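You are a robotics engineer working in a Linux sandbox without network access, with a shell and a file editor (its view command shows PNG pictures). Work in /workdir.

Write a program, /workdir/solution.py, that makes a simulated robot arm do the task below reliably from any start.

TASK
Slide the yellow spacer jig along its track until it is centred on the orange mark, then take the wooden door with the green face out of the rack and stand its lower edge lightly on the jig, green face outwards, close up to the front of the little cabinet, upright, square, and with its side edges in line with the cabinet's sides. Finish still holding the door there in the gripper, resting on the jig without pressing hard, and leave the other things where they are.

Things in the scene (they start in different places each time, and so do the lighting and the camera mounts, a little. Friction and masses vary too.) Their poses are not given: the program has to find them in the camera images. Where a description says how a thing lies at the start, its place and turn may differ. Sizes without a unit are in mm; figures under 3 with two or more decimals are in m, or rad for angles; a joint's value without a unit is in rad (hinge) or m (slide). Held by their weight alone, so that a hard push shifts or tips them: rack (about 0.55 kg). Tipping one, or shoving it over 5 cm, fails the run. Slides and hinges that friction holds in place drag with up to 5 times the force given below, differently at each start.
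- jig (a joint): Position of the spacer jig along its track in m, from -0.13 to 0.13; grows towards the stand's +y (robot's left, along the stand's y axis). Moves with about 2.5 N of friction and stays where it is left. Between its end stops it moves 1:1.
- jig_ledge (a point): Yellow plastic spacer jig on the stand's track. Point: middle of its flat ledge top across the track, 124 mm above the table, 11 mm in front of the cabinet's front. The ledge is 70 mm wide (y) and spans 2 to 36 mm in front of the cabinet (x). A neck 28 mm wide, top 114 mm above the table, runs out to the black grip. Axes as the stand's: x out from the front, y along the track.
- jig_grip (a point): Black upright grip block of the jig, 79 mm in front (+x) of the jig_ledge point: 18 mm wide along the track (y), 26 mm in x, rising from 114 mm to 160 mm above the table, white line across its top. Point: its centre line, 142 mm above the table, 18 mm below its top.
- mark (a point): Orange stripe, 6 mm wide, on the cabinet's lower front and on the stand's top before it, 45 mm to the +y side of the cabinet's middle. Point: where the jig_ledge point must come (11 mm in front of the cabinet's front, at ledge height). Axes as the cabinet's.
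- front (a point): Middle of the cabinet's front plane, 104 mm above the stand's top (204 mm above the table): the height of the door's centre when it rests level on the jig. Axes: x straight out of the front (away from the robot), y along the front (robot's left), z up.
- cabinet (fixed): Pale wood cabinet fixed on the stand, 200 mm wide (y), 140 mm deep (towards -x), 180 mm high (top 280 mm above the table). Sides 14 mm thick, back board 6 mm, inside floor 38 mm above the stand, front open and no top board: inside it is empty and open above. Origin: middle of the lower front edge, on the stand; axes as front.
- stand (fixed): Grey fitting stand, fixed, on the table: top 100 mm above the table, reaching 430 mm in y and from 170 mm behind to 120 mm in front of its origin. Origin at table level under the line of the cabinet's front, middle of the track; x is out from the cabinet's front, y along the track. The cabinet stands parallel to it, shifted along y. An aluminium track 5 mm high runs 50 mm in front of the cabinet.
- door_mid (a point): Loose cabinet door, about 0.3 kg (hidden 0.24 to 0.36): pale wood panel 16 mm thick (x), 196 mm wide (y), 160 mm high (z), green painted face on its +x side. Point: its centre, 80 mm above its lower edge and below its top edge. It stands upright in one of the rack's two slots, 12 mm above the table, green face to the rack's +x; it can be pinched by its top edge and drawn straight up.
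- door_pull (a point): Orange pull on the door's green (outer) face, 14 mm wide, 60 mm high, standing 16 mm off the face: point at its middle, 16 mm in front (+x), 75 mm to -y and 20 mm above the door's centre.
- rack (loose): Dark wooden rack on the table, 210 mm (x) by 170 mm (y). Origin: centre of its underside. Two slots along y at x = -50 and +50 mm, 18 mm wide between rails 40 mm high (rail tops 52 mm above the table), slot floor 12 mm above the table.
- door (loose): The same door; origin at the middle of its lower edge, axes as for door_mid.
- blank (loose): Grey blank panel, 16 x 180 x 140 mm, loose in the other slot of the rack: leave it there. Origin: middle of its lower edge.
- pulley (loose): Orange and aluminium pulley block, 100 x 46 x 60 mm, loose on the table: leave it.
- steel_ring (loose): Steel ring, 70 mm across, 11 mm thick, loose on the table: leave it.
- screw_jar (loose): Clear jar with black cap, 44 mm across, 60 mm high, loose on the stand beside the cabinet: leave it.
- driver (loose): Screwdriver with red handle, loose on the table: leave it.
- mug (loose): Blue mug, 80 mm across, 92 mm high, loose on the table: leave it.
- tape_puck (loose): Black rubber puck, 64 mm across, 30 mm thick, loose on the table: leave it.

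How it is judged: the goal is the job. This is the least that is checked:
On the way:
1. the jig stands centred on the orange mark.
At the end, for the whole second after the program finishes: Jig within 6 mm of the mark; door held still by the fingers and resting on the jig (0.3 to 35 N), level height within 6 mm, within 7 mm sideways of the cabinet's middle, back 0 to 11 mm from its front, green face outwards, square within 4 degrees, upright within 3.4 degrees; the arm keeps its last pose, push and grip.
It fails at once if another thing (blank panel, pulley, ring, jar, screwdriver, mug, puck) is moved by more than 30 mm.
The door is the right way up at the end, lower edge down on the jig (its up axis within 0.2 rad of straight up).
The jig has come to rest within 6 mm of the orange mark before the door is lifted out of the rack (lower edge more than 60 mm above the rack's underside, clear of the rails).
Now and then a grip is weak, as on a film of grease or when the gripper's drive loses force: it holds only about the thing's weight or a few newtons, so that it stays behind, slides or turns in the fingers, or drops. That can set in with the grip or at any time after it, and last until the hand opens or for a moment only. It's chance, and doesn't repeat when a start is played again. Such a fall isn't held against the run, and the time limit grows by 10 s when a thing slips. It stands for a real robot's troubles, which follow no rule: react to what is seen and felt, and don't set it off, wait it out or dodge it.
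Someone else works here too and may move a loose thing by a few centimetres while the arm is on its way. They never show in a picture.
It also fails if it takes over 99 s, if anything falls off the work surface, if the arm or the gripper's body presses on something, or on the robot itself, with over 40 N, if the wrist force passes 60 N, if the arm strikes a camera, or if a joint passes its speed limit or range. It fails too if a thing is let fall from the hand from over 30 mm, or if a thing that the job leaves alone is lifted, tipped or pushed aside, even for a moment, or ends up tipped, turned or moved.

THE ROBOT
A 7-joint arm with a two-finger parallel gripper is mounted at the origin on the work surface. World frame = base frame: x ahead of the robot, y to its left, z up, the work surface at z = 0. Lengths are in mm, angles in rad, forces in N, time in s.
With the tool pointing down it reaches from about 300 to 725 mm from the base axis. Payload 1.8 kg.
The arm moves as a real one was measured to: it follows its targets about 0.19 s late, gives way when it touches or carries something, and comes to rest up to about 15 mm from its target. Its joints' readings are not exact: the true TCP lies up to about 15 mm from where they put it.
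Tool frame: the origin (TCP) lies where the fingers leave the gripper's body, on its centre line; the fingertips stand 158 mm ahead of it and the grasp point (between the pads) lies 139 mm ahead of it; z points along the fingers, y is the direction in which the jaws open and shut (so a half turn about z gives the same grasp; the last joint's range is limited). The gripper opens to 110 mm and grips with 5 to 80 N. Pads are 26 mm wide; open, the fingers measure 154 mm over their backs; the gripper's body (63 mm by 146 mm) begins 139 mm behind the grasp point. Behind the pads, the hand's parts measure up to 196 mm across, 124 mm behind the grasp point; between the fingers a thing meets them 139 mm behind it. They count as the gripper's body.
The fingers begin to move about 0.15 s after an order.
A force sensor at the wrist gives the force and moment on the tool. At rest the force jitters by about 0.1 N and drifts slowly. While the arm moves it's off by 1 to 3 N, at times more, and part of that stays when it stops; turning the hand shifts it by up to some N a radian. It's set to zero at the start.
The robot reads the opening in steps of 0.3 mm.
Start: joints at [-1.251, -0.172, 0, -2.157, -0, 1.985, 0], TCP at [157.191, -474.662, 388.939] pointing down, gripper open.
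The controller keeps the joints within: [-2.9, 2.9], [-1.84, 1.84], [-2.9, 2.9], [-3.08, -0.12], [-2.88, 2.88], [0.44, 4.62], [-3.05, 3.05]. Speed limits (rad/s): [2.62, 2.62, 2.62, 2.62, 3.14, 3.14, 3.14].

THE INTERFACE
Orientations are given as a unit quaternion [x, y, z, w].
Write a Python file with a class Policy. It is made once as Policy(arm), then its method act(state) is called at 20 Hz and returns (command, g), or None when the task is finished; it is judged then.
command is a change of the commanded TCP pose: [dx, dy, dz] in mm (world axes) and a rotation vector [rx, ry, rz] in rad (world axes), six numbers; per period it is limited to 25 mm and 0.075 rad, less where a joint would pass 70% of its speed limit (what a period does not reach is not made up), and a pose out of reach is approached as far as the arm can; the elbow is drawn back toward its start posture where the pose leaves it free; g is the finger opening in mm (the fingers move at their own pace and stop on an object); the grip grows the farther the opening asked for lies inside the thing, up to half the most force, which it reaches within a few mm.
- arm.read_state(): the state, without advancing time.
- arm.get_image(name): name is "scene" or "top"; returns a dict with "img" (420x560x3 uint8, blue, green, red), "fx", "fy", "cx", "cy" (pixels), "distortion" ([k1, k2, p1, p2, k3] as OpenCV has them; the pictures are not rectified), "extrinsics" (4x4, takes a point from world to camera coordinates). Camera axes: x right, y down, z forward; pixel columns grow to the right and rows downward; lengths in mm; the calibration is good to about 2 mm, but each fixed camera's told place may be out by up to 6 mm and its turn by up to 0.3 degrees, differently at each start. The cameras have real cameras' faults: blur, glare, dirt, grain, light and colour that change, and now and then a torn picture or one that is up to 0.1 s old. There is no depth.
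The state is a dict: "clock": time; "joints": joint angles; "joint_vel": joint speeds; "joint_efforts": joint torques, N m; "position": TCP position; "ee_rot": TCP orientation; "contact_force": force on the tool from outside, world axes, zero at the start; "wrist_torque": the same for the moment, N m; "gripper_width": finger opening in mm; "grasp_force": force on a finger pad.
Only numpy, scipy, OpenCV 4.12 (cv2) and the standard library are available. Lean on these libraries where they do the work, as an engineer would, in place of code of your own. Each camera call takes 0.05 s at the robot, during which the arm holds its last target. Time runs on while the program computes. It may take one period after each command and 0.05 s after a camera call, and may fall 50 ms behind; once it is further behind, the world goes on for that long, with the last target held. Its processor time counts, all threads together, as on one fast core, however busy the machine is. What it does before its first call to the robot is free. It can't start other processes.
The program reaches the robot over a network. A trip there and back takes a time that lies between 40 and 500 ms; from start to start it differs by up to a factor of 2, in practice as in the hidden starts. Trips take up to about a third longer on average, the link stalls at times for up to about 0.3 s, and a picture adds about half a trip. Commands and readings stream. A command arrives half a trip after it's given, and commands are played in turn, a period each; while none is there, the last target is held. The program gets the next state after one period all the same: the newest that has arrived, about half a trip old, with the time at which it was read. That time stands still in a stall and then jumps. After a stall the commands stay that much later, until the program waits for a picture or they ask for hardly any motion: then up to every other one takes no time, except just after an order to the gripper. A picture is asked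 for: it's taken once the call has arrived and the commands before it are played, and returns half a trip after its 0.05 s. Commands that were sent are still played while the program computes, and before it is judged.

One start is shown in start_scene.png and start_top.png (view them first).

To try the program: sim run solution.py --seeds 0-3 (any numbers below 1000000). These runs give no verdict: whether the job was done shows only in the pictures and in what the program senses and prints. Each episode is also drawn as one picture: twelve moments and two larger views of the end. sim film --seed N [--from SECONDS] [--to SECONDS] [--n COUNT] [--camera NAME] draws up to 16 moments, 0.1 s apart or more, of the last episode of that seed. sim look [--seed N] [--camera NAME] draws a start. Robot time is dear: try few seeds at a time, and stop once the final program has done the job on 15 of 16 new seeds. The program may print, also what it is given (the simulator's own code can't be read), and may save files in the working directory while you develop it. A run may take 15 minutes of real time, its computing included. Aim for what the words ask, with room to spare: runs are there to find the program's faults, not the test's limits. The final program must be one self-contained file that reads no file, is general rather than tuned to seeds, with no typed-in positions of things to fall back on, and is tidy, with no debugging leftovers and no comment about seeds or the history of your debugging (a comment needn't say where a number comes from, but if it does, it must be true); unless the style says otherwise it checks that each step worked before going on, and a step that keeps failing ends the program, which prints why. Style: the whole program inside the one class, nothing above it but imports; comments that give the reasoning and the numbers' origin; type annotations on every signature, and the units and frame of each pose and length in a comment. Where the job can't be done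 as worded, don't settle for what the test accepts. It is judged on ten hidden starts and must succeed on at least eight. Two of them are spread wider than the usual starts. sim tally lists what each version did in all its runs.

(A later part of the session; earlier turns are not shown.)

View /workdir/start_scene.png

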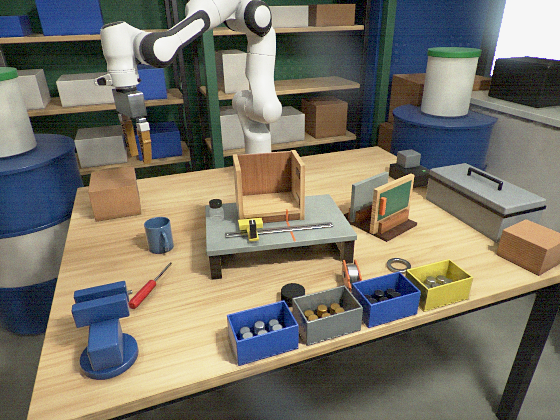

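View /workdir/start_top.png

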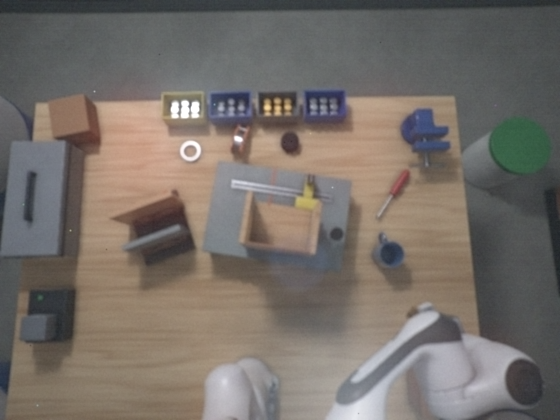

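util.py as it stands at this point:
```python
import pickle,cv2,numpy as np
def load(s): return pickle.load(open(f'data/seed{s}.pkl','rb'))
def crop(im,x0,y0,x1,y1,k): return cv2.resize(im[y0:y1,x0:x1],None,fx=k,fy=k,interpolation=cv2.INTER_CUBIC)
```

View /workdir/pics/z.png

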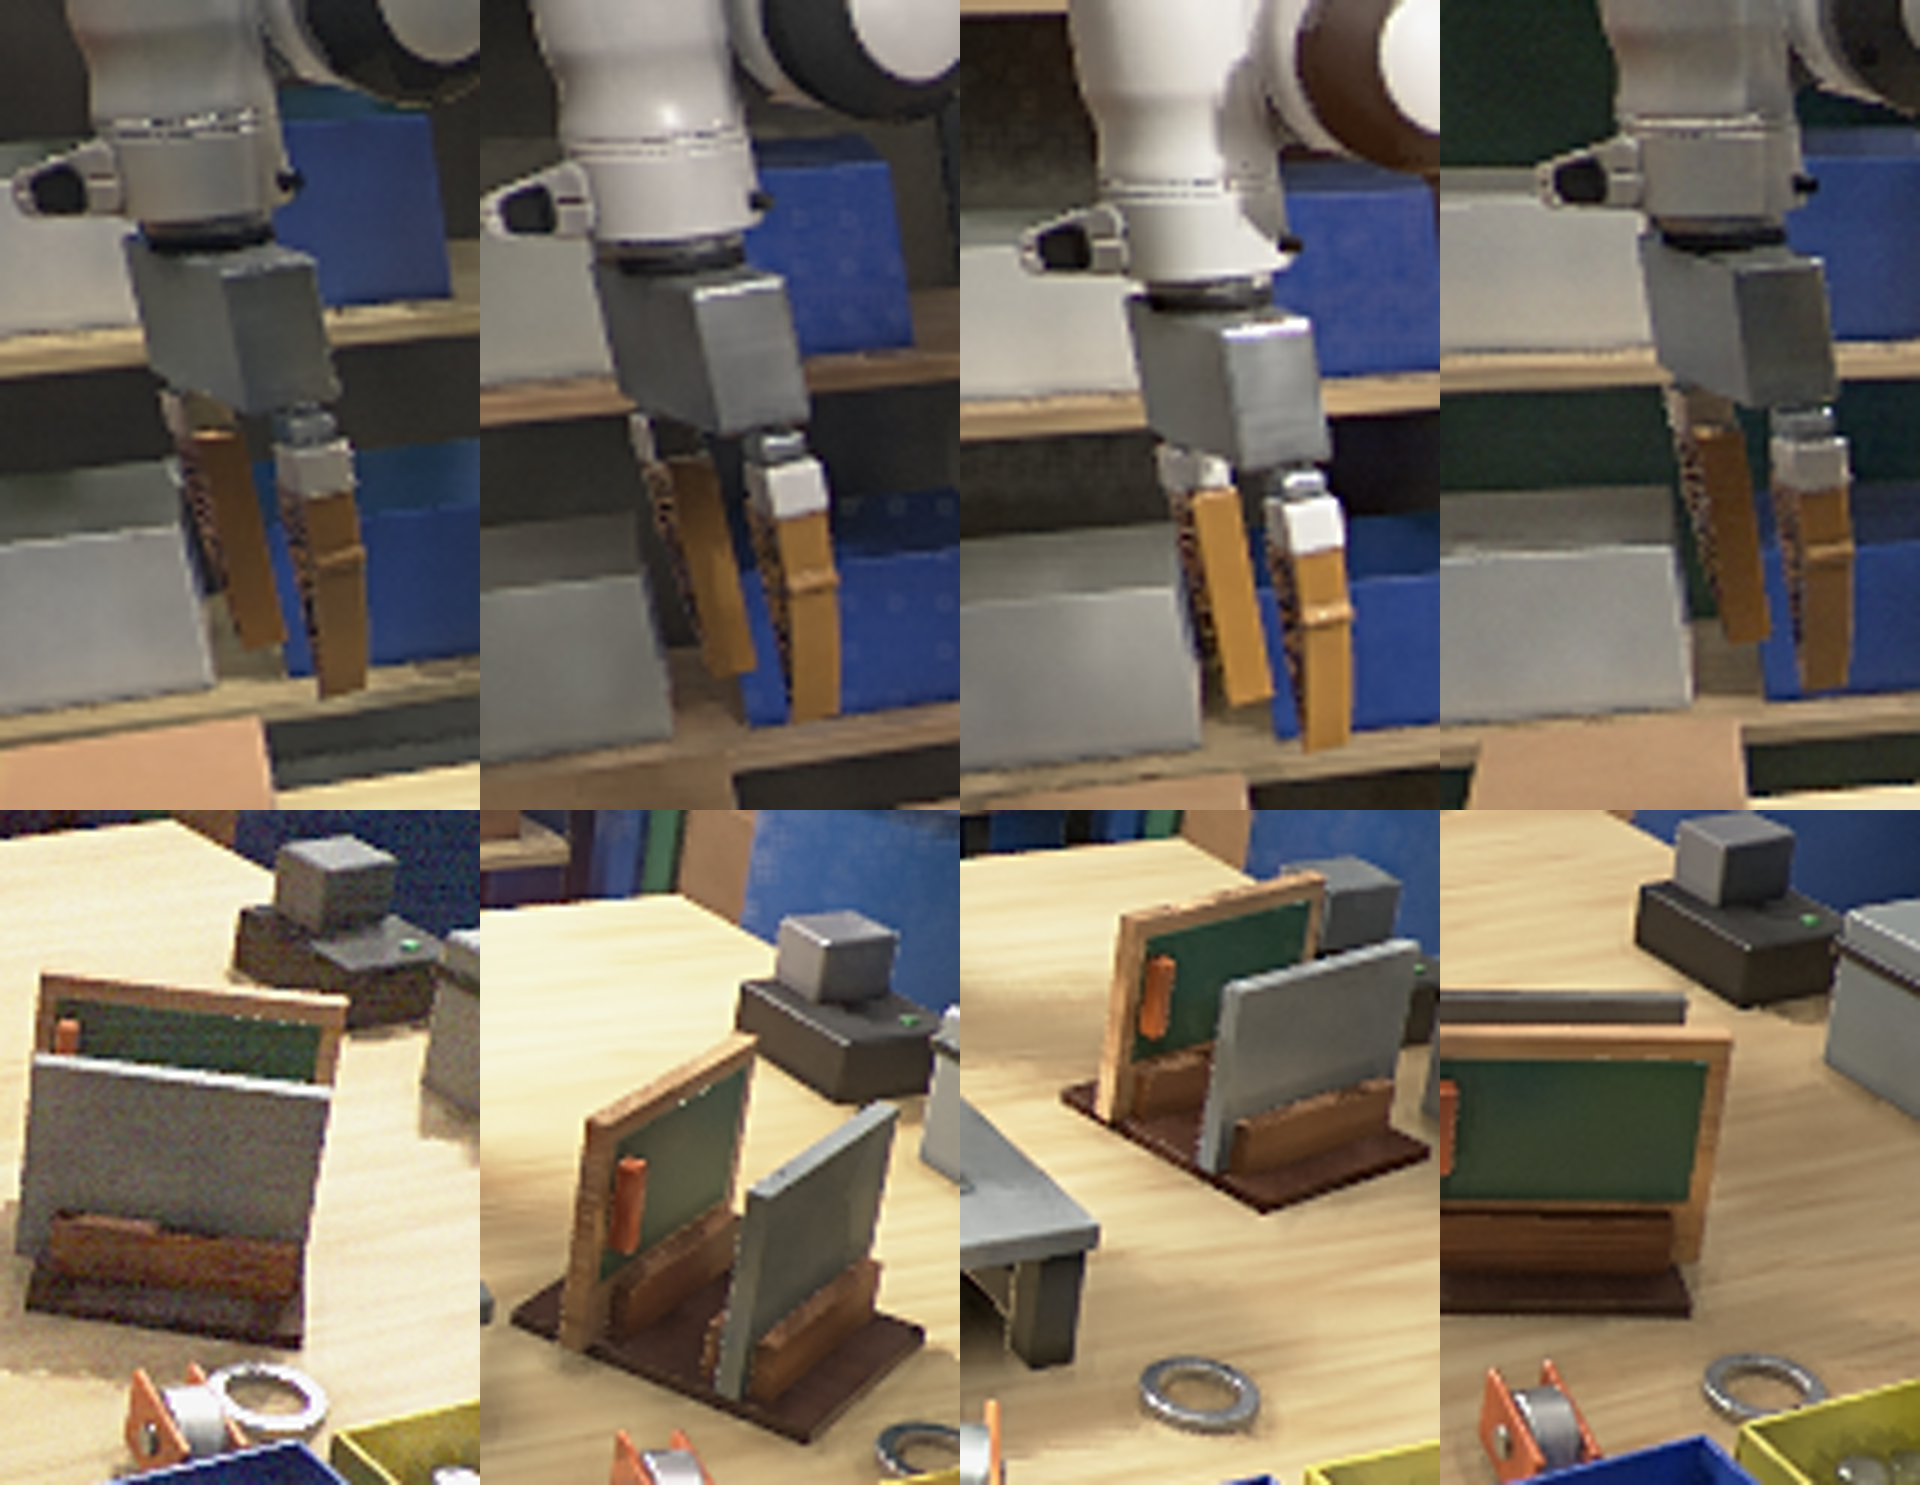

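```bash
cd /workdir; cat > head.py <<'E'
import itertools
from typing import Any, Callable, Generator, Iterable

import cv2
import numpy as np
from scipy.spatial.transform import Rotation


class Policy:
E
cat > vis.py <<'E'
    # ------------------------------------------------------------------ scene model

    def _build_model(self) -> None:
        """Describe each thing as convex solids (mm, in the thing's own frame).

        Sizes come from the task's text, except those marked 'seen', which were read off the pictures.
        Stand, cabinet and jig all have their origin at table level under the cabinet's front plane.
        """
        box = self._box
        self.solids: dict[str, list[np.ndarray]] = {
            "stand": [box(-170, 120, -215, 215, 86, 100)],  # slab thickness seen
            "cabinet": [
                box(-140, 0, -100, -86, 100, 280),
                box(-140, 0, 86, 100, 100, 280),
                box(-140, -134, -86, 86, 100, 280),
                box(-134, 0, -86, 86, 124, 138),  # floor board, thickness seen
            ],
            "jig": [
                box(2, 36, -35, 35, 106, 124),  # underside and the neck's length seen
                box(36, 104, -14, 14, 106, 114),
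                box(77, 103, -9, 9, 114, 160),
            ],
            "rack": [box(-105, 105, -85, 85, 0, 12)]
            + [box(x - 6, x + 6, -75, 75, 12, 52) for x in (-65, -35, 35, 65)],  # rails' section seen
            "door": [
                box(-8, 8, -98, 98, 0, 160),
                box(8, 24, -82, -68, 70, 130),
                box(7.0, 8.4, -86, 86, 48, 148),  # the green paint, seen
            ],
            "blank": [box(-8, 8, -90, 90, 0, 140)],
            "hand": [],
        }
        # A pose is (x, y, z in mm, rotation vector in rad) in the parent's frame. The poses of the two
        # cameras are corrections to their told mounts, in camera axes; "tcp" is the arm's own reading.
        self.parent = {"stand": "world", "cabinet": "stand", "jig": "stand", "rack": "world",
                       "door": "rack", "blank": "rack", "tcp": "world", "hand": "tcp"}
        self.pose = {name: np.zeros(6) for name in [*self.parent, "scene", "top"]}

    @staticmethod
    def _box(x0: float, x1: float, y0: float, y1: float, z0: float, z1: float) -> np.ndarray:
        """The 8 corners of a box (mm); bits 2, 1, 0 of a corner's index choose its x, y, z."""
        return np.array(list(itertools.product((x0, x1), (y0, y1), (z0, z1))), float)

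    def _shape_hand(self, opening: float) -> None:
        """Model the hand (mm, tool frame) with its fingers `opening` mm apart."""
        solids = [self._box(-31.5, 31.5, -73, 73, -72, 0)]
        for side in (-1, 1):
            finger = self._box(-13, 13, 0, 26, 42, 158)
            finger[[3, 7], 1] = 2.0
            finger[1::2, 0] *= 10 / 13
            finger[:, 1] = side * (finger[:, 1] + opening / 2)
            solids.append(finger)
        self.solids["hand"] = solids

    @staticmethod
    def _matrix(pose: np.ndarray) -> np.ndarray:
        """4x4 transform of a pose (mm, rotation vector in rad)."""
        matrix = np.eye(4)
        matrix[:3, :3] = cv2.Rodrigues(np.array(pose[3:], float))[0]
        matrix[:3, 3] = pose[:3]
        return matrix

    @staticmethod
    def _vector(matrix: np.ndarray) -> np.ndarray:
        """Pose (mm, rotation vector in rad) of a 4x4 transform."""
        return np.r_[matrix[:3, 3], Rotation.from_matrix(matrix[:3, :3]).as_rotvec()]

    @staticmethod
    def _apply(matrix: np.ndarray, points: np.ndarray) -> np.ndarray:
        """Points (..., 3; mm) taken through a 4x4 transform."""
        return points @ matrix[:3, :3].T + matrix[:3, 3]

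    def _frame(self, name: str) -> np.ndarray:
        """Transform from a thing's frame to the world frame (mm)."""
        if name == "world":
            return np.eye(4)
        return self._frame(self.parent[name]) @ self._matrix(self.pose[name])

    # ------------------------------------------------------------------ pictures

    def _prepare(self, name: str, shots: list[dict]) -> dict:
        """Merge pictures of a still scene into one view, with its colour gradients."""
        stack = np.array([shot["img"] for shot in shots], np.float32)
        image = np.median(stack, axis=0) if len(shots) > 2 else stack.mean(axis=0)
        # The square root evens out edge contrast between shade and glare.
        smooth = cv2.GaussianBlur(np.sqrt(image * 255), (0, 0), 0.7)
        view = dict(shots[0], name=name, img=image)
        view["gx"] = cv2.Sobel(smooth, cv2.CV_32F, 1, 0, scale=0.125)
        view["gy"] = cv2.Sobel(smooth, cv2.CV_32F, 0, 1, scale=0.125)
        return view

    def _extrinsics(self, view: dict) -> np.ndarray:
        """World-to-camera transform (mm), with the fitted correction of the mount."""
        return self._matrix(self.pose[view["name"]]) @ view["extrinsics"]

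    def _project(self, view: dict, points: np.ndarray) -> np.ndarray:
        """Pixels (..., 2) of world points (..., 3; mm). Both lenses distort only radially."""
        local = self._apply(self._extrinsics(view), points)
        ray = local[..., :2] / local[..., 2:]
        k1, k2, _, _, k3 = view["distortion"]
        r2 = ray[..., :1] ** 2 + ray[..., 1:] ** 2
        ray = ray * (1 + r2 * (k1 + r2 * (k2 + r2 * k3)))
        return ray * (view["fx"], view["fy"]) + (view["cx"], view["cy"])

    @staticmethod
    def _sample(image: np.ndarray, pixels: np.ndarray) -> np.ndarray:
        """Interpolated values of an image at pixels (n, ..., 2)."""
        grid = pixels.reshape(len(pixels), -1, 2).astype(np.float32)
        values = cv2.remap(image, grid, None, cv2.INTER_LINEAR, borderMode=cv2.BORDER_REPLICATE)
        return values.reshape(pixels.shape[:-1] + image.shape[2:])

    def _visible(self, view: dict, points: np.ndarray, present: Iterable[str]) -> np.ndarray:
        """Which world points (n, 3; mm) none of the `present` things hides from the camera."""
        eye = np.linalg.inv(self._extrinsics(view))[:3, 3]
        seen = np.ones(len(points), bool)
        for name in present:
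            frame = self._frame(name)
            for solid in self.solids[name]:
                corners = self._apply(frame, solid)
                a, b, c = (corners[i] for i in ([0, 4, 0, 2, 0, 1], [1, 5, 1, 3, 2, 3], [2, 6, 4, 6, 4, 5]))
                normals = np.cross(b - a, c - a)
                normals *= np.sign(((a - corners.mean(0)) * normals).sum(1))[:, None]
                normals /= np.linalg.norm(normals, axis=1)[:, None]
                # Clip the line of sight to the solid, shrunk by 0.2 mm so that it doesn't hide its own edges.
                height = points @ normals.T - (a * normals).sum(1) + 0.2
                slope = (eye - points) @ normals.T + 1e-9
                cross = -height / slope
                enter = np.where(slope < 0, cross, 0).max(1)
                leave = np.where(slope > 0, cross, 1).min(1)
                seen &= enter >= leave
        return seen

    def _edges(self, view: dict, name: str, present: Iterable[str]) -> np.ndarray:
        """Visible pieces, about 15 mm long, of a thing's edges: (n, 5 points, 3), mm in its own frame."""
        pieces = []
        for solid in self.solids[name]:
            for i, bit in itertools.product(range(8), (1, 2, 4)):
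                start, span = solid[i], solid[i | bit] - solid[i]
                count = int(round(np.linalg.norm(span) / 15))
                if count:
                    # Corners are rounded by the blur, so the ends are left out.
                    share = np.linspace(0, 1, 5 * count + 4)[2:-2].reshape(count, 5, 1)
                    pieces.append(start + share * span)
        pieces = np.concatenate(pieces)
        ends = self._apply(self._frame(name), pieces[:, ::4])
        keep = self._visible(view, ends.reshape(-1, 3), present).reshape(-1, 2).all(1)
        pixels = self._project(view, ends)
        keep &= np.linalg.norm(pixels[:, 1] - pixels[:, 0], axis=1) > 1.2
        keep &= ((pixels > 3) & (pixels < np.array(view["img"].shape[1::-1]) - 4)).all(axis=(1, 2))
        return pieces[keep]

    @staticmethod
    def _normals(pixels: np.ndarray) -> np.ndarray:
        """Unit normals (n, 2) in the picture of edge pieces (n, points, 2; px)."""
        along = pixels[:, -1] - pixels[:, 0]
        return along[:, ::-1] * (1, -1) / np.linalg.norm(along, axis=1)[:, None]

    def _contrast(self, view: dict, pixels: np.ndarray, normals: np.ndarray) -> np.ndarray:
        """Colour gradient across edge pieces (n, trials, points, 2; px), averaged along each: (n, trials)."""
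        normals = normals.astype(np.float32)[:, None, None, :]
        across = (self._sample(view["gx"], pixels).mean(2) * normals[..., 0]
                  + self._sample(view["gy"], pixels).mean(2) * normals[..., 1])
        return np.sqrt((across ** 2).sum(2))

    def _search(self, views: list[dict], names: list[str], present: list[str], shifts: np.ndarray) -> np.ndarray:
        """Mean edge support (0 to 1) of the things `names`, moved by each of `shifts` (m, 3; mm, world)."""
        total, count = np.zeros(len(shifts)), 0
        for view in views:
            pieces = np.concatenate([self._apply(self._frame(n), self._edges(view, n, present)) for n in names])
            if len(pieces):
                pixels = self._project(view, pieces[:, ::2])
                middles = pieces[:, 2]
                moves = self._project(view, middles[:, None] + shifts) - pixels[:, 1:2]
                contrast = self._contrast(view, pixels[:, None] + moves[:, :, None], self._normals(pixels))
                total += (contrast / (contrast + 12)).sum(0)
                count += len(pieces)
        return total / max(count, 1)

    def _match(self, view: dict, pixels: np.ndarray, reach: float) -> tuple[np.ndarray, np.ndarray, np.ndarray]:
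        """For model edge pieces (n, 5, 2; px), the picture's edge about `reach` px from each, or nearer.

        Returns the pieces' normals, the edge points (px) and a weight that is 0 where there is no edge.
        """
        normals = self._normals(pixels)
        steps = np.arange(-np.ceil(2 * reach) - 1, np.ceil(2 * reach) + 1.1, 0.5)
        trials = pixels[:, None] + steps[None, :, None, None] * normals[:, None, None]
        contrast = self._contrast(view, trials, normals)
        left, mid, right = contrast[:, :-4], contrast[:, 2:-2], contrast[:, 4:]
        peak = (mid >= contrast[:, 1:-3]) & (mid > contrast[:, 3:-1]) & (left + right < 2 * mid)
        strength = peak * mid ** 2 / (mid ** 2 + 7 ** 2)
        best = (strength * np.exp(-0.5 * (steps[2:-2] / reach) ** 2)).argmax(1)
        at = (np.arange(len(pixels)), best)
        # Vertex of the parabola through the peak and its neighbours a pixel to each side.
        vertex = 0.5 * (right[at] - left[at]) / np.maximum(2 * mid[at] - left[at] - right[at], 1e-3)
        offset = steps[2:-2][best] + np.clip(vertex, -0.5, 0.5)
        return normals, pixels[:, 2] + offset[:, None] * normals, strength[at]

    def _misfit(self, matches: list[tuple]) -> np.ndarray:
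        """Distances (px) between the model's edges, as now posed, and the edges matched to them."""
        return np.concatenate([
            ((self._project(view, self._apply(self._frame(name), points)) - found) * normals).sum(1)
            for view, name, points, normals, found, _ in matches])

    def _fit(self, views: list[dict], names: list[str], present: list[str], spread: dict[str, tuple],
             prior: dict[str, np.ndarray] | None = None, reaches: tuple = (2.0, 1.5, 1.0, 0.8, 0.8)) -> dict[str, float]:
        """Refine poses until the edges of the things `names` lie on those in the pictures.

        `spread` gives, for each pose to be refined, how far each of its six numbers is expected to lie
        from its `prior` (default: its present value); 0 holds a number fixed. Matching and a reweighted
        Gauss-Newton step alternate, with a shrinking reach. Returns each thing's share of edges found.
        """
        free = [(name, i, s) for name, sigmas in spread.items() for i, s in enumerate(sigmas) if s]
        sigma = np.array([s for _, _, s in free], float)
        centre = np.array([(prior or {}).get(name, self.pose[name])[i] for name, i, _ in free])
        edges = [(view, name, self._edges(view, name, present)) for view in views for name in names]
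        edges = [edge for edge in edges if len(edge[2])]
        if not edges:
            return dict.fromkeys(names, 0.0)
        for reach in reaches:
            matches = [(view, name, pieces[:, 2],
                        *self._match(view, self._project(view, self._apply(self._frame(name), pieces)), reach))
                       for view, name, pieces in edges]
            strength = np.concatenate([match[5] for match in matches])
            misfit = self._misfit(matches)
            jacobian = np.empty((len(misfit), len(free)))
            for column, (name, i, s) in enumerate(free):
                self.pose[name][i] += 0.01 * s
                jacobian[:, column] = (self._misfit(matches) - misfit) / 0.01
                self.pose[name][i] -= 0.01 * s
            drift = (np.array([self.pose[name][i] for name, i, _ in free]) - centre) / sigma
            step = np.zeros(len(free))
            for _ in range(4):
                # Cauchy weights. Neighbouring pieces err alike, so each counts as good to only 1 px.
                weight = strength / (1 + ((misfit + jacobian @ step) / (0.5 * reach)) ** 2)
                weighted = jacobian.T * weight
                step = -np.linalg.solve(weighted @ jacobian + np.eye(len(free)), weighted @ misfit + drift)
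            for (name, i, s), change in zip(free, step):
                self.pose[name][i] += s * change
        found = (np.abs(self._misfit(matches)) < 1.0) & (strength > 0.25)
        owner = np.concatenate([[match[1]] * len(match[2]) for match in matches])
        return {name: float(found[owner == name].mean()) if name in owner else 0.0 for name in names}

    @staticmethod
    def _grid(x: float, y: float, z: float, step: float) -> np.ndarray:
        """Shifts (n, 3; mm) on a grid within +-x, +-y, +-z."""
        axes = [step * np.arange(-(half // step), half // step + 1) for half in (x, y, z)]
        return np.array(list(itertools.product(*axes)), float)

    # ------------------------------------------------------------------ finding the things

    def _plan_view(self, view: dict, height: float) -> np.ndarray:
        """The picture resampled on the level plane z = `height` (mm, world); rows run along x, columns along y."""
        x, y = np.meshgrid(self.PLAN_X, self.PLAN_Y, indexing="ij")
        pixels = self._project(view, np.dstack([x, y, np.full(x.shape, height)]))
        return self._sample(cv2.GaussianBlur(view["img"], (0, 0), 1.0), pixels)

    def _find_pattern(self, feature: np.ndarray, layers: list[tuple], yaws: np.ndarray, count: int) -> list[np.ndarray]:
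        """The `count` best distinct world poses of a pattern in a plan view, by normalised correlation.

        The pattern is painted from rectangles (x0, x1, y0, y1 in mm in its own frame; value), in order.
        """
        cell = self.PLAN_X[1] - self.PLAN_X[0]
        half = int(np.hypot(np.abs(layers[0][:2]).max(), np.abs(layers[0][2:4]).max()) / cell) + 1
        x, y = cell * np.mgrid[-half:half + 1, -half:half + 1]
        padded = cv2.copyMakeBorder(feature.astype(np.float32), *[half] * 4, cv2.BORDER_REPLICATE)
        scores = []
        for yaw in yaws:
            u, v = np.cos(yaw) * x + np.sin(yaw) * y, np.cos(yaw) * y - np.sin(yaw) * x
            pattern = np.full(x.shape, np.nan, np.float32)
            for x0, x1, y0, y1, value in layers:
                pattern[(u > x0) & (u < x1) & (v > y0) & (v < y1)] = value
            pattern = np.nan_to_num(pattern - np.nanmean(pattern))
            scores.append(cv2.matchTemplate(padded, pattern / np.abs(pattern).sum(), cv2.TM_CCORR))
        scores, poses = np.array(scores), []
        for _ in range(count):
            k, i, j = np.unravel_index(scores.argmax(), scores.shape)
            poses.append(np.array([self.PLAN_X[i], self.PLAN_Y[j], 0, 0, 0, yaws[k]], float))
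            near = np.abs(yaws - yaws[k]) < 0.35
            scores[near, max(i - 6, 0):i + 7, max(j - 6, 0):j + 7] = -np.inf
        return poses

    PLAN_X = np.arange(150.0, 900.0, 6.0)
    PLAN_Y = np.arange(-720.0, 720.0, 6.0)

    def _colour(self, view: dict, points: np.ndarray) -> np.ndarray:
        """Log colours (..., 3; blue, green, red) at world points (n, ..., 3; mm)."""
        return np.log(self._sample(view["img"], self._project(view, points)) + 10)

    def _snap(self, views: list[dict], names: list[str], present: list[str], shifts: np.ndarray) -> float:
        """Move the first of `names` by the one of `shifts` (mm, its parent's axes) that the edges support best."""
        axes = self._frame(self.parent[names[0]])[:3, :3]
        support = self._search(views, names, present, shifts @ axes.T)
        self.pose[names[0]][:3] += shifts[support.argmax()]
        return float(support.max())

    def _find_stand(self, scene: dict, top: dict) -> bool:
        """Find stand, cabinet and jig, and bring the two cameras into agreement on them."""
        blue, _, red = np.log(self._plan_view(top, 100.0) + 10).transpose(2, 0, 1)
        cold = blue - red  # grey against wood
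        cold = np.clip(cold, *np.percentile(cold, (45, 90)))
        layers = [(-205, 155, -250, 250, 0), (-170, 120, -215, 215, 1), (-130, 0, -90, 90, 0)]
        fixture = ["stand", "cabinet"]
        for candidate in self._find_pattern(cold, layers, np.radians(np.arange(-60, 61, 4)), 3):
            for name in ("cabinet", "jig", "scene", "top"):
                self.pose[name][:] = 0
            self.pose["stand"] = candidate
            self._fit([top], ["stand"], fixture, {"stand": (20, 20, 0, 0, 0, 0.1)}, reaches=(4, 3, 2, 1.5))
            self._snap([top], ["cabinet"], fixture, self._grid(0, 90, 0, 2))
            self._fit([top], fixture, fixture, {"stand": (20, 20, 0, 0, 0, 0.1), "cabinet": (0, 20, 0, 0, 0, 0)})
            # The mounts' errors put the cameras at odds by up to some pixels: start from the best shift.
            shifts = self._grid(24, 24, 0, 2)
            support = self._search([scene], fixture, fixture, shifts @ self._extrinsics(scene)[:3, :3])
            self.pose["scene"][:3] = shifts[support.argmax()]
            mount = (3, 3, 3, 0.0025, 0.0025, 0.0025)  # half the task's 6 mm and 0.3 degrees
            spread = {"stand": (20, 20, 0, 0, 0, 0.1), "cabinet": (0, 20, 0, 0, 0, 0), "scene": mount, "top": mount}
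            share = self._fit([scene, top], fixture, fixture, spread, {"scene": np.zeros(6), "top": np.zeros(6)})
            self._note("stand", share)
            if min(share.values()) > 0.45:
                return self._find_jig([scene, top], fixture)
        return False

    def _find_jig(self, views: list[dict], present: list[str]) -> bool:
        """Find the jig along its track: roughly by its yellow ledge, then by its edges."""
        places = self._grid(0, 135, 0, 2)
        ledge = self._grid(9, 30, 0, 3) + (22, 0, 124)
        points = self._apply(self._frame("stand"), places[:, None] + ledge)
        colour = self._colour(views[0], points)
        yellow = 2 * colour[..., 1] - colour[..., 0] - colour[..., 2]
        self.pose["jig"][:3] = places[yellow.mean(1).argmax()]
        present = [*present, "jig"]
        self._snap(views, ["jig"], present, self._grid(0, 12, 0, 1))
        share = self._fit(views, ["jig"], present, {"jig": (0, 10, 0, 0, 0, 0)}, reaches=(1.0, 0.8, 0.8))
        self._note("jig", share)
        return share["jig"] > 0.4

    def _door_colours(self, views: list[dict], present: list[str]) -> float:
        """How well the colours agree with the door and the blank as now posed; larger is better."""
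        score = 0.0
        scene, top = views
        row = self._grid(0, 70, 0, 5)
        tops = [self._colour(top, self._apply(self._frame(name), row + (0, 0, z))[None]).mean((0, 1))
                for name, z in (("door", 160), ("blank", 140))]
        score += (tops[0] - tops[1]) @ (-1, 0, 1)  # wood is warmer than the grey blank
        face = self._apply(self._frame("door"), self._grid(0, 55, 40, 8) + (8.5, 15, 100))
        back = self._apply(self._frame("door"), self._grid(0, 55, 40, 8) + (-8.5, 15, 100))
        for view in views:
            for points, sign in ((face, 1), (back, -1)):
                colour = self._colour(view, points[None])[0][self._visible(view, points, present)]
                if view is scene and len(colour) > 8:
                    score += 2 * sign * float(np.mean(colour @ (0, 1, -1)))
        return score

    def _find_rack(self, scene: dict, top: dict, others: list[str]) -> bool:
        """Find the rack anywhere on the table, and in which slot and which way round the door stands."""
        plan = np.log(self._plan_view(top, 12.0) + 10)
        dark = -plan[..., 1]
        dark = np.clip(dark, *np.percentile(dark, (60, 98)))
        layers = [(-130, 130, -110, 110, 0), (-105, 105, -85, 85, 1), (-58, -42, -85, 85, 0.5), (42, 58, -85, 85, 0.5)]
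        views, group = [scene, top], ["rack", "door", "blank"]
        present = others + group
        trials = []
        for candidate in self._find_pattern(dark, layers, np.radians(np.arange(-90, 90, 6)), 4):
            for slot in (-50, 50):
                self.pose["rack"] = candidate.copy()
                self._seat(slot)
                self._snap(views, group, present, self._grid(20, 20, 0, 4))
                share = self._fit(views, group, present, {"rack": (20, 20, 0, 0, 0, 0.2)}, reaches=(3, 2, 1.5, 1))
                trials.append((sum(share.values()), self.pose["rack"].copy(), slot))
                self._note("rack try", candidate.round(2), slot, share)
            if max(trial[0] for trial in trials) > 1.8:
                break
        rack = max(trials, key=self._first)[1]
        options = []
        for turn, slot in itertools.product((0, np.pi), (-50, 50)):
            self.pose["rack"] = rack + (0, 0, 0, 0, 0, turn)
            self._seat(slot)
            options.append((self._door_colours(views, present), self.pose["rack"], slot))
        self._note("colours", [round(o[0], 2) for o in options])
        _, self.pose["rack"], slot = max(options, key=self._first)
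        self._seat(slot)
        return self._refine_rack(views, others)

    @staticmethod
    def _first(entry: tuple) -> float:
        """Sort key: the score at the head of a tuple."""
        return entry[0]

    def _seat(self, slot: float) -> None:
        """Put the modelled door in the slot at x = `slot` (mm, rack frame) and the blank in the other."""
        self.parent["door"] = "rack"
        self.pose["door"] = np.array([slot, 0, 12, 0, 0, 0], float)
        self.pose["blank"] = np.array([-slot, 0, 12, 0, 0, 0], float)

    def _refine_rack(self, views: list[dict], others: list[str]) -> bool:
        """Fit rack, door and blank, starting near their poses; each panel may lean and sit off-centre."""
        group = ["rack", "door", "blank"]
        present = others + group
        self._fit(views, group, present, {"rack": (20, 20, 0, 0, 0, 0.2)}, reaches=(2, 1.5))
        for name in group[1:]:
            self._snap(views, [name], present, self._grid(0, 24, 0, 1.5))
        panel = (0.5, 20, 0, 0, 0.02, 0.005)  # 1 mm of play to each side, between rails 40 mm high
        share = self._fit(views, group, present, {"rack": (20, 20, 0, 0, 0, 0.2), "door": panel, "blank": panel})
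        self._note("rack", share)
        return min(share.values()) > 0.4

    def _note(self, *a) -> None:
        print(*a)
E
cat > off.py <<'E'
import sys,time
from util import *
np.set_printoptions(precision=3,suppress=True,linewidth=200)
cv2.setNumThreads(1)
def make():
    ns={}; exec(compile(open('head.py').read()+open('vis.py').read(),'v','exec'),ns)
    P=ns['Policy'](); P._build_model(); return P
def overlay(P,view,names,k=5,pad=10,size=None,present=None):
    pcs=[P._project(view,P._apply(P._frame(n),P._edges(view,n,present or names))) for n in names]
    a=np.concatenate(pcs); lo=np.maximum(a.reshape(-1,2).min(0)-pad,0).astype(int); hi=(a.reshape(-1,2).max(0)+pad).astype(int)
    if size: 
        c=(lo+hi)//2; lo=np.clip(c-np.array(size)//2,0,np.array([560,420])-size); hi=lo+size
    im=crop(view['img'].clip(0,255).astype('uint8'),lo[0],lo[1],hi[0],hi[1],k)
    for p in a:
        q=(((p-lo)+.5)*k-.5)*16
        cv2.line(im,tuple(q[1].astype(int)),tuple(q[3].astype(int)),(255,0,255),1,cv2.LINE_AA,4)
    return im
if __name__=='__main__':
    o={'scene':[],'top':[]}
    for s in eval(sys.argv[1]):
        P=make(); d=load(s); sc,tp=[P._prepare(n,d[n][:2]) for n in ('scene','top')]
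        t=time.process_time(); a=P._find_stand(sc,tp); t1=time.process_time(); b=P._find_rack(sc,tp,['stand','cabinet']); t2=time.process_time()
        print('==',s,a,b,round(t1-t,2),round(t2-t1,2),*[f'\n   {k} {v}' for k,v in P.pose.items() if k not in('tcp','hand')])
        for v in (sc,tp): o[v['name']].append(overlay(P,v,['stand','cabinet','jig','rack','door','blank'],k=int(sys.argv[2]),size=(290,150)))
    for n in o:
        c=1 if len(o[n])<3 else 3
        cv2.imwrite(f'pics/o_{n}.png',np.vstack([np.hstack(o[n][i:i+c]) for i in range(0,len(o[n]),c)]))
E
python3 off.py "(1,7)" 6
```

View /workdir/pics/o_scene.png

```text
stand {'stand': 0.8406374501992032, 'cabinet': 0.8286713286713286}
jig {'jig': 0.7764705882352941}
rack try [606.   258.     0.     0.     0.    -0.73] -50 {'rack': 0.6394230769230769, 'door': 0.3561643835616438, 'blank': 0.45098039215686275}
rack try [606.   258.     0.     0.     0.    -0.73] 50 {'rack': 0.6792452830188679, 'door': 0.7932960893854749, 'blank': 0.5652173913043478}
colours [np.float64(-0.52), np.float64(0.61), np.float64(0.09), np.float64(-0.12)]
rack {'rack': 0.6945812807881774, 'door': 0.7891566265060241, 'blank': 0.6461538461538462}
== 1 True True 0.23 0.21 
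   stand [ 518.02  -125.586    0.       0.       0.       0.162] 
   cabinet [ 0.    -5.442  0.     0.     0.     0.   ] 
   jig [  0.    -65.795   0.      0.      0.      0.   ] 
   rack [606.731 256.637   0.      0.      0.     -0.689] 
   door [50.09   0.487 12.     0.     0.01  -0.   ] 
   blank [-49.894  -5.315  12.      0.      0.012  -0.   ] 
   scene [-1.149  3.331 -0.084 -0.002 -0.001 -0.001] 
   top [-1.67   1.379  1.565 -0.001 -0.002  0.   ]
stand {'stand': 0.9212598425196851, 'cabinet': 0.7344827586206897}
jig {'jig': 0.8620689655172413}
rack try [528.  234.    0.    0.    0.    0.1] -50 {'rack': 0.6926406926406926, 'door': 0.8321167883211679, 'blank': 0.9473684210526315}
rack try [528.  234.    0.    0.    0.    0.1] 50 {'rack': 0.7017543859649122, 'door': 0.2838709677419355, 'blank': 0.3048780487804878}
colours [np.float64(0.91), np.float64(-0.45), np.float64(-0.22), np.float64(-0.05)]
rack {'rack': 0.6995708154506438, 'door': 0.8321167883211679, 'blank': 0.9578947368421052}
== 7 True True 0.15 0.21 
   stand [ 489.148 -160.971    0.       0.       0.      -0.098] 
   cabinet [ 0.    25.602  0.     0.     0.     0.   ] 
   jig [  0.    -52.923   0.      0.      0.      0.   ] 
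   rack [533.349 236.275   0.      0.      0.      0.133] 
   door [-49.959   0.972  12.      0.     -0.001  -0.   ] 
   blank [49.979  0.515 12.     0.    -0.008 -0.001] 
   scene [ 1.308 -0.36  -0.129  0.001  0.001  0.001] 
   top [ 1.205  0.806  1.768 -0.     0.001 -0.   ]
```

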